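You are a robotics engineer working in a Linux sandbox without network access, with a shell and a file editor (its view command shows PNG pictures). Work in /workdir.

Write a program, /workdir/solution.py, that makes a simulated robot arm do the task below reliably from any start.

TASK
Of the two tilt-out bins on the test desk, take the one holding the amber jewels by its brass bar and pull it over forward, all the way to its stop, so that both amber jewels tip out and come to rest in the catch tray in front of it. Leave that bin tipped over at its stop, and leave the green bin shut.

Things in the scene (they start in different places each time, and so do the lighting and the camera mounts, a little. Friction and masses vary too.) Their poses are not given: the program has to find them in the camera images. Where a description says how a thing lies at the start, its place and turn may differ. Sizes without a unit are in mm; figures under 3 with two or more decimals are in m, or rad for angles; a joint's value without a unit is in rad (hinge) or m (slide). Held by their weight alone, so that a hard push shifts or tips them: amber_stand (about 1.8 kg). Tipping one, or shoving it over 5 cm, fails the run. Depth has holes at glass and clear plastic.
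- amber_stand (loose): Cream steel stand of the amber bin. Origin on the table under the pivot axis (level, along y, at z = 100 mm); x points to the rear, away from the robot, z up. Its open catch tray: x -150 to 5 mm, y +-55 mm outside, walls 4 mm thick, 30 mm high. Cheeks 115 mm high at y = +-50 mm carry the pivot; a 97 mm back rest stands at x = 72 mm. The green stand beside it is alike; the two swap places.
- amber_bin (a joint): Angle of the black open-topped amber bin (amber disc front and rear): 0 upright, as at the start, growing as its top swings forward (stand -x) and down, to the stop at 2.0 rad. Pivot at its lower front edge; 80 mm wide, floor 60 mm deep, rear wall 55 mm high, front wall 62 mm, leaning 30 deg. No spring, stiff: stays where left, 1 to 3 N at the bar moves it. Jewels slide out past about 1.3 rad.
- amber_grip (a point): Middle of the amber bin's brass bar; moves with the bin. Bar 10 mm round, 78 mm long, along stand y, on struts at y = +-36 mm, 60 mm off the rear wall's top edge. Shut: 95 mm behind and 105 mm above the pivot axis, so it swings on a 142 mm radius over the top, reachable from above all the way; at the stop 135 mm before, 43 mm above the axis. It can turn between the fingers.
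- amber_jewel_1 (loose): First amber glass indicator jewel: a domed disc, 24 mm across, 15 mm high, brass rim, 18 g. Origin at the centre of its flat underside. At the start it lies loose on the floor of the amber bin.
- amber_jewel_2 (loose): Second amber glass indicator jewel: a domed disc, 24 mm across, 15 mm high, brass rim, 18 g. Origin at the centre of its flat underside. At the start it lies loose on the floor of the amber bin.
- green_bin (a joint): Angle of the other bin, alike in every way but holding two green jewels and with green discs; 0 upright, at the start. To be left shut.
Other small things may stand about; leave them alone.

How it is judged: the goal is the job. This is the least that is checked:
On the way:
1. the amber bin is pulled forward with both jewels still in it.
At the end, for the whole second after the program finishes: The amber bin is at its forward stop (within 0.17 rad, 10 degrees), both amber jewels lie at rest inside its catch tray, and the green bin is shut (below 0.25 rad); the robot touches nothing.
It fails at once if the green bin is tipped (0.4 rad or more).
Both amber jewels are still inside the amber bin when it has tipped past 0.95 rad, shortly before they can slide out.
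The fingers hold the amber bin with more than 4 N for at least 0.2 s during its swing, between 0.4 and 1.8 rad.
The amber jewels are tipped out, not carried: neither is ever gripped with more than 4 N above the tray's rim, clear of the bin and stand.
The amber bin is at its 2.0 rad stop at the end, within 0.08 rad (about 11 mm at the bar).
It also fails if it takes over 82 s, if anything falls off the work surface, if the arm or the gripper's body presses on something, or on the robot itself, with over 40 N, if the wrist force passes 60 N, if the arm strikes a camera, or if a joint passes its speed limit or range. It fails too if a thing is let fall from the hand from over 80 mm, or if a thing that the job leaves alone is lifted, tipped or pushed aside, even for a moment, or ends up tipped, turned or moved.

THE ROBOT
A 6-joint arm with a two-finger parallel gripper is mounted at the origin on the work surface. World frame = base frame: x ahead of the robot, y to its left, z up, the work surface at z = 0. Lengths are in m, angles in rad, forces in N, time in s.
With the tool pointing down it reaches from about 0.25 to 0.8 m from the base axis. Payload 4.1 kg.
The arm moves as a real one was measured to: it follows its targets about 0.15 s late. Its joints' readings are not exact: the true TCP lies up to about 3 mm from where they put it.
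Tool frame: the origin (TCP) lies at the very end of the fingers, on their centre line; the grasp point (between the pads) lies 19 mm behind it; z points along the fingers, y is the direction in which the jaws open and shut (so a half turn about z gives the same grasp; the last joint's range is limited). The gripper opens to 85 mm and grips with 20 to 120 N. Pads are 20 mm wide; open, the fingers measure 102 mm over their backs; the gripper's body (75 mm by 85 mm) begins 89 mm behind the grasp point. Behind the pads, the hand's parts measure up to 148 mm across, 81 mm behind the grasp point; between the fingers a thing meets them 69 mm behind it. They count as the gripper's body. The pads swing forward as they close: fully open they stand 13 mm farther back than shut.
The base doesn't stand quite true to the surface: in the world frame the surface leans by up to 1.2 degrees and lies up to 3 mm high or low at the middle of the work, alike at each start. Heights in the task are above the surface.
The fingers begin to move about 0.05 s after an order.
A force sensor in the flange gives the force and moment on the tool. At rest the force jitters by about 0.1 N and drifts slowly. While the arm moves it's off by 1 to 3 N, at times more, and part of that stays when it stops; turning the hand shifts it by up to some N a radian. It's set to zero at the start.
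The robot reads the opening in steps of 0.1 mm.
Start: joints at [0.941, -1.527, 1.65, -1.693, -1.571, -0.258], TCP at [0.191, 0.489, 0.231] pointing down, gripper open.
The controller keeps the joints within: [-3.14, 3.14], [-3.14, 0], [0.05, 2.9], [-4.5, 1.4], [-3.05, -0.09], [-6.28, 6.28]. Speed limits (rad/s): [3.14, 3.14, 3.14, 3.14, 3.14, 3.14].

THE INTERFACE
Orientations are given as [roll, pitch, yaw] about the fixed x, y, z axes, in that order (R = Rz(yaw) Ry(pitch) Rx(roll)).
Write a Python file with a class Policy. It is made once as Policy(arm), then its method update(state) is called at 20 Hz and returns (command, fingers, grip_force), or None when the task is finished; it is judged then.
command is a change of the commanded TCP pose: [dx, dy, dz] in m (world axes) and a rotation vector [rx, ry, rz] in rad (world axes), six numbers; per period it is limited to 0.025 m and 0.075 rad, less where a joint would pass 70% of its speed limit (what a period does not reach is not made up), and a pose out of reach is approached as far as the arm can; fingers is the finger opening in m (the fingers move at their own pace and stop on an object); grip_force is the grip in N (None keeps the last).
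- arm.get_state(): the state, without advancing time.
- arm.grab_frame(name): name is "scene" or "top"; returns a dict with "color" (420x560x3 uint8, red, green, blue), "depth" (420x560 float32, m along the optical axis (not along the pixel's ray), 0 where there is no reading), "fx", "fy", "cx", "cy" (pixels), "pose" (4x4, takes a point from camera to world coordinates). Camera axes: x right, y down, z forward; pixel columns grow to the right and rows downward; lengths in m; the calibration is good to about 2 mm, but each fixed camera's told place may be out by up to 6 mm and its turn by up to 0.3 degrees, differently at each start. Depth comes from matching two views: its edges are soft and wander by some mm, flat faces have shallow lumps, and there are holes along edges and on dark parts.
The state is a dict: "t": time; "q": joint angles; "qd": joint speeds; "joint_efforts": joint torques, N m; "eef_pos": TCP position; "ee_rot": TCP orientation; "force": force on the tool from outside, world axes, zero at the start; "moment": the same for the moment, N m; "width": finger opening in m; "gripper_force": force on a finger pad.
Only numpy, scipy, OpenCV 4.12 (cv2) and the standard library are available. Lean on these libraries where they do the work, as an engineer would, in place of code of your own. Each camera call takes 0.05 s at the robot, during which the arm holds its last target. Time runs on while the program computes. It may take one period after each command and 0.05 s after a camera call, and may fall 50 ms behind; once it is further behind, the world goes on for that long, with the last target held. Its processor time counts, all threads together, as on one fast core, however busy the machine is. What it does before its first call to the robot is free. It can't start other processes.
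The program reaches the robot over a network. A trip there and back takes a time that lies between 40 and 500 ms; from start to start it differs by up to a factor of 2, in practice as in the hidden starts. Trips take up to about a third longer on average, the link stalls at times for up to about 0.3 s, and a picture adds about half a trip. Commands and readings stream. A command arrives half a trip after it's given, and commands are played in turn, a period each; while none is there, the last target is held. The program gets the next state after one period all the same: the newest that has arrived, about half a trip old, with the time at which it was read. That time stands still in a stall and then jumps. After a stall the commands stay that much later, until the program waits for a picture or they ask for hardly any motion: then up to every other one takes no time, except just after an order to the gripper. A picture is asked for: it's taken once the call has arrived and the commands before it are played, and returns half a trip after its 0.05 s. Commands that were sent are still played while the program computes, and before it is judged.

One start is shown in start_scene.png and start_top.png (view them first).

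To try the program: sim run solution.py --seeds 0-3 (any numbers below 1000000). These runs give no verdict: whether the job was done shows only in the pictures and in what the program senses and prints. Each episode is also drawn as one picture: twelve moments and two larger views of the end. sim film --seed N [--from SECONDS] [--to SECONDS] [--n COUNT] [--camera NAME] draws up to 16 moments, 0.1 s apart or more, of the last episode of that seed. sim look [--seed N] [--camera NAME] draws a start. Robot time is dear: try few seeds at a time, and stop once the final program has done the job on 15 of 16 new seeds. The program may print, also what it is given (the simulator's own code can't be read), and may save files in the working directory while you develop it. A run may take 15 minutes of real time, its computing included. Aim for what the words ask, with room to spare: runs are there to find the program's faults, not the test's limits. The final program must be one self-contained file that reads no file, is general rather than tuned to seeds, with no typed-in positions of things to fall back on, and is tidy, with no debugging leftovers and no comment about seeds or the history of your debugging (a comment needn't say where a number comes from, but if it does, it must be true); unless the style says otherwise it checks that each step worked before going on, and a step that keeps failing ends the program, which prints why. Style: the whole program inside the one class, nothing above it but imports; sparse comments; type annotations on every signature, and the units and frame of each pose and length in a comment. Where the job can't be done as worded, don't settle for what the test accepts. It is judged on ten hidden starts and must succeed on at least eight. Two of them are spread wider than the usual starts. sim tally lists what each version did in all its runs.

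View /workdir/start_scene.png

View /workdir/start_top.png

```bash
cd /workdir; ls -la; sim --help; sim run --help; sim look --help; python3 -c "import cv2,scipy,matplotlib;print(1)"; nproc
```

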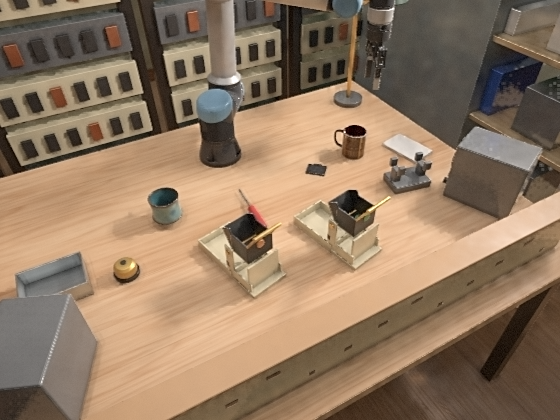

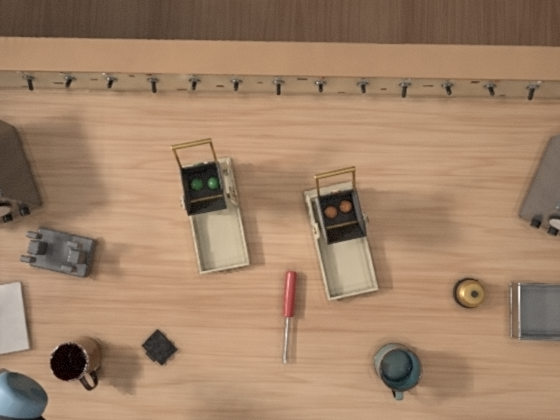

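```text
total 640
drwxr-xr-x  3 agent agent   4096 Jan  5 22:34 .
drwxr-xr-x 23 root  root    4096 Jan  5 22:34 ..
drwxr-xr-x  2 agent agent   4096 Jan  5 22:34 pics
-rw-r--r--  1 agent agent 345941 Jan  1  1970 start_scene.png
-rw-r--r--  1 agent agent 293797 Jan  1  1970 start_top.png
usage: sim [-h] {run,look,film,tally} ...

positional arguments:
  {run,look,film,tally}

options:
  -h, --help            show this help message and exit
usage: sim run [-h] [--seeds SEEDS] [--film] program

positional arguments:
  program

options:
  -h, --help     show this help message and exit
  --seeds SEEDS
  --film
usage: sim look [-h] [--seed SEED] [--camera CAMERA]

options:
  -h, --help       show this help message and exit
  --seed SEED
  --camera CAMERA
4
Traceback (most recent call last):
  File "<string>", line 1, in <module>
    import cv2,scipy,matplotlib;print(1)
    ^^^^^^^^^^^^^^^^^^^^^^^^^^^
ModuleNotFoundError: No module named 'matplotlib'
```

```bash
cd /workdir; mkdir -p data; cat > probe.py <<'E'
import numpy as np, pickle, os, time
class Policy:
    def __init__(s, arm):
        s.arm=arm
    def update(s, st):
        d={'st':st,'top':[],'scene':[]}
        for i in range(3):
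            for n in ('top','scene'):
                d[n].append(s.arm.grab_frame(n))
        print(st, s.arm.get_state()['t'])
        pickle.dump(d,open('/workdir/data/p_%d.pkl'%time.time_ns(),'wb'))
        return None
E
sim run probe.py --seeds 0-7; ls -la data pics
```

```text
seed 0: ran (5.18 s)
  peaks (forces smoothed over 0.04 s; joint_speed as a share of its limit): {'wrist_N': 0.02, 'joint_speed': 0.0}
  printed:
    {'t': 0.0, 'q': array([ 0.940896, -1.527108,  1.649616, -1.6932  , -1.5708  , -0.25812 ]), 'qd': array([ 5.91206608e-04, -2.74798159e-04, -9.61944961e-04, -5.83204710e-04,
           -6.97743062e-04,  5.87691152e-05]), 'joint_efforts': array([-9.83500397e-02, -2.52368799e+01, -2.29041251e+01, -2.54296286e+00,
           -2.12173846e-02,  1.71054686e-02]), 'eef_pos': array([0.19072136, 0.48911165, 0.23115494]), 'ee_rot': array([-3.14156957e+00,  1.01808248e-04,  1.19901600e+00]), 'force': array([0., 0., 0.]), 'moment': array([-4.26964389e-05, -6.00752536e-04,  3.63401457e-04]), 'gripper_force': 0.0, 'width': 0.085412} 3.6667
seed 1: ran (5.53 s)
  peaks (forces smoothed over 0.04 s; joint_speed as a share of its limit): {'wrist_N': 0.02, 'joint_speed': 0.0}
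  printed:
    {'t': 0.0, 'q': array([ 0.940908, -1.527096,  1.649604, -1.693212, -1.5708  , -0.258096]), 'qd': array([-0.00011256,  0.00022131, -0.00081184, -0.000202  ,  0.00126062,
            0.00094676]), 'joint_efforts': array([ -0.08905124, -25.29310972, -22.88290196,  -2.53659477,
             0.02616725,   0.039885  ]), 'eef_pos': array([0.19072067, 0.48912105, 0.23115592]), 'ee_rot': array([-3.14157264e+00,  9.02062690e-05,  1.19900400e+00]), 'force': array([0., 0., 0.]), 'moment': array([0.00696306, 0.00464177, 0.00262376]), 'gripper_force': 0.0, 'width': 0.085412} 3.9917
seed 2: ran (5.04 s)
  peaks (forces smoothed over 0.04 s; joint_speed as a share of its limit): {'wrist_N': 0.02, 'joint_speed': 0.0}
  printed:
    {'t': 0.0, 'q': array([ 0.94092 , -1.527096,  1.649604, -1.6932  , -1.570812, -0.258084]), 'qd': array([-0.00023947, -0.00041409,  0.00070438,  0.00020754,  0.00076749,
           -0.00068955]), 'joint_efforts': array([-9.81959953e-02, -2.53309080e+01, -2.29058008e+01, -2.54381770e+00,
           -1.73264704e-02, -3.09351038e-02]), 'eef_pos': array([0.19071561, 0.48911816, 0.23115472]), 'ee_rot': array([-3.14158118e+00,  1.04871820e-04,  1.19900400e+00]), 'force': array([0., 0., 0.]), 'moment': array([-0.00010689,  0.00101158,  0.00076283]), 'gripper_force': 0.0, 'width': 0.085412} 3.5583
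seed 3: ran (5.58 s)
  peaks (forces smoothed over 0.04 s; joint_speed as a share of its limit): {'wrist_N': 0.02, 'joint_speed': 0.0}
  printed:
    {'t': 0.0, 'q': array([ 0.940908, -1.527096,  1.649592, -1.6932  , -1.570776, -0.258096]), 'qd': array([-4.07070469e-04,  5.50392829e-04,  1.68584064e-04,  4.10128085e-04,
           -5.02114732e-05, -4.50560733e-04]), 'joint_efforts': array([-1.34085594e-01, -2.53944129e+01, -2.29154612e+01, -2.49570993e+00,
            2.90840493e-03, -6.19610271e-03]), 'eef_pos': array([0.19071503, 0.48912587, 0.23116058]), 'ee_rot': array([-3.14154943e+00,  8.40805070e-05,  1.19900400e+00]), 'force': array([0., 0., 0.]), 'moment': array([-0.00548163,  0.00085857,  0.00417879]), 'gripper_force': 0.0, 'width': 0.085412} 4.05
seed 4: ran (4.77 s)
  peaks (forces smoothed over 0.04 s; joint_speed as a share of its limit): {'wrist_N': 0.02, 'joint_speed': 0.0}
  printed:
    {'t': 0.0, 'q': array([ 0.940908, -1.527096,  1.649604, -1.693188, -1.570788, -0.258096]), 'qd': array([-2.89320348e-05,  2.82898265e-04, -2.32262457e-04, -6.13916156e-04,
           -3.18884335e-04,  3.00852739e-04]), 'joint_efforts': array([-1.05674208e-01, -2.53641787e+01, -2.29156533e+01, -2.52681290e+00,
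           -5.56750909e-02, -2.35119897e-02]), 'eef_pos': array([0.19071332, 0.48911724, 0.23115352]), 'ee_rot': array([-3.14155491e+00,  1.10348453e-04,  1.19900400e+00]), 'force': array([0., 0., 0.]), 'moment': array([ 0.0009724 , -0.00181871,  0.00851067]), 'gripper_force': 0.0, 'width': 0.085412} 3.2833
seed 5: ran (4.43 s)
  peaks (forces smoothed over 0.04 s; joint_speed as a share of its limit): {'wrist_N': 0.02, 'joint_speed': 0.0}
  printed:
    {'t': 0.0, 'q': array([ 0.940908, -1.527108,  1.649604, -1.693212, -1.570788, -0.25812 ]), 'qd': array([ 3.58835503e-04,  1.11596776e-03, -4.38948452e-04, -1.06798094e-03,
            4.64492464e-04,  4.27678067e-05]), 'joint_efforts': array([-1.01432703e-01, -2.54427698e+01, -2.29586031e+01, -2.50704888e+00,
           -6.71840124e-02,  1.99167880e-02]), 'eef_pos': array([0.1907172 , 0.48912257, 0.23116201]), 'ee_rot': array([-3.14156410e+00,  7.55401702e-05,  1.19902800e+00]), 'force': array([0., 0., 0.]), 'moment': array([-0.00819059, -0.00288072, -0.00069877]), 'gripper_force': 0.0, 'width': 0.085412} 2.9667
seed 6: ran (6.29 s)
  peaks (forces smoothed over 0.04 s; joint_speed as a share of its limit): {'wrist_N': 0.02, 'joint_speed': 0.0}
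  printed:
    {'t': 0.0, 'q': array([ 0.940884, -1.527108,  1.649604, -1.6932  , -1.570812, -0.258084]), 'qd': array([-0.00046787,  0.00091934,  0.00013218, -0.00069427, -0.0001752 ,
            0.00037678]), 'joint_efforts': array([-1.19008197e-01, -2.53687046e+01, -2.29086379e+01, -2.48662842e+00,
            2.37118045e-02,  1.91276864e-02]), 'eef_pos': array([0.19073274, 0.48911063, 0.23116081]), 'ee_rot': array([-3.14158424e+00,  9.32692508e-05,  1.19896800e+00]), 'force': array([0., 0., 0.]), 'moment': array([ 0.00101307, -0.00548127,  0.00377954]), 'gripper_force': 0.0, 'width': 0.085412} 4.7417
seed 7: ran (5.13 s)
  peaks (forces smoothed over 0.04 s; joint_speed as a share of its limit): {'wrist_N': 0.02, 'joint_speed': 0.0}
  printed:
    {'t': 0.0, 'q': array([ 0.940896, -1.527096,  1.649604, -1.693224, -1.570788, -0.258108]), 'qd': array([-3.23529257e-04,  8.03502987e-05,  1.10981681e-04, -6.79933359e-05,
            9.94705564e-04, -5.29502591e-04]), 'joint_efforts': array([ -0.10678765, -25.3203585 , -22.943394  ,  -2.44573427,
            -0.05018326,  -0.05968029]), 'eef_pos': array([0.19072573, 0.48912393, 0.23115712]), 'ee_rot': array([-3.14156410e+00,  7.55405128e-05,  1.19900400e+00]), 'force': array([0., 0., 0.]), 'moment': array([ 0.00645927, -0.00225143, -0.00596387]), 'gripper_force': 0.0, 'width': 0.085412} 3.6417
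8 run
data:
total 77224
drwxr-xr-x 2 agent agent    4096 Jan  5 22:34 .
drwxr-xr-x 4 agent agent    4096 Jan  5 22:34 ..
-rw-r--r-- 1 agent agent 9881066 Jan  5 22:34 p_1799188486345543747.pkl
-rw-r--r-- 1 agent agent 9881066 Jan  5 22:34 p_1799188486473061471.pkl
-rw-r--r-- 1 agent agent 9881066 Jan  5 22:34 p_1799188486541311094.pkl
-rw-r--r-- 1 agent agent 9881066 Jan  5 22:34 p_1799188486829055124.pkl
-rw-r--r-- 1 agent agent 9881066 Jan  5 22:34 p_1799188491394217854.pkl
-rw-r--r-- 1 agent agent 9881066 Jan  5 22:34 p_1799188491623641013.pkl
-rw-r--r-- 1 agent agent 9881066 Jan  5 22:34 p_1799188492352152735.pkl
-rw-r--r-- 1 agent agent 9881066 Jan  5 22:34 p_1799188492609760140.pkl

pics:
total 8
drwxr-xr-x 2 agent agent 4096 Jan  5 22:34 .
drwxr-xr-x 4 agent agent 4096 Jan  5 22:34 ..
```

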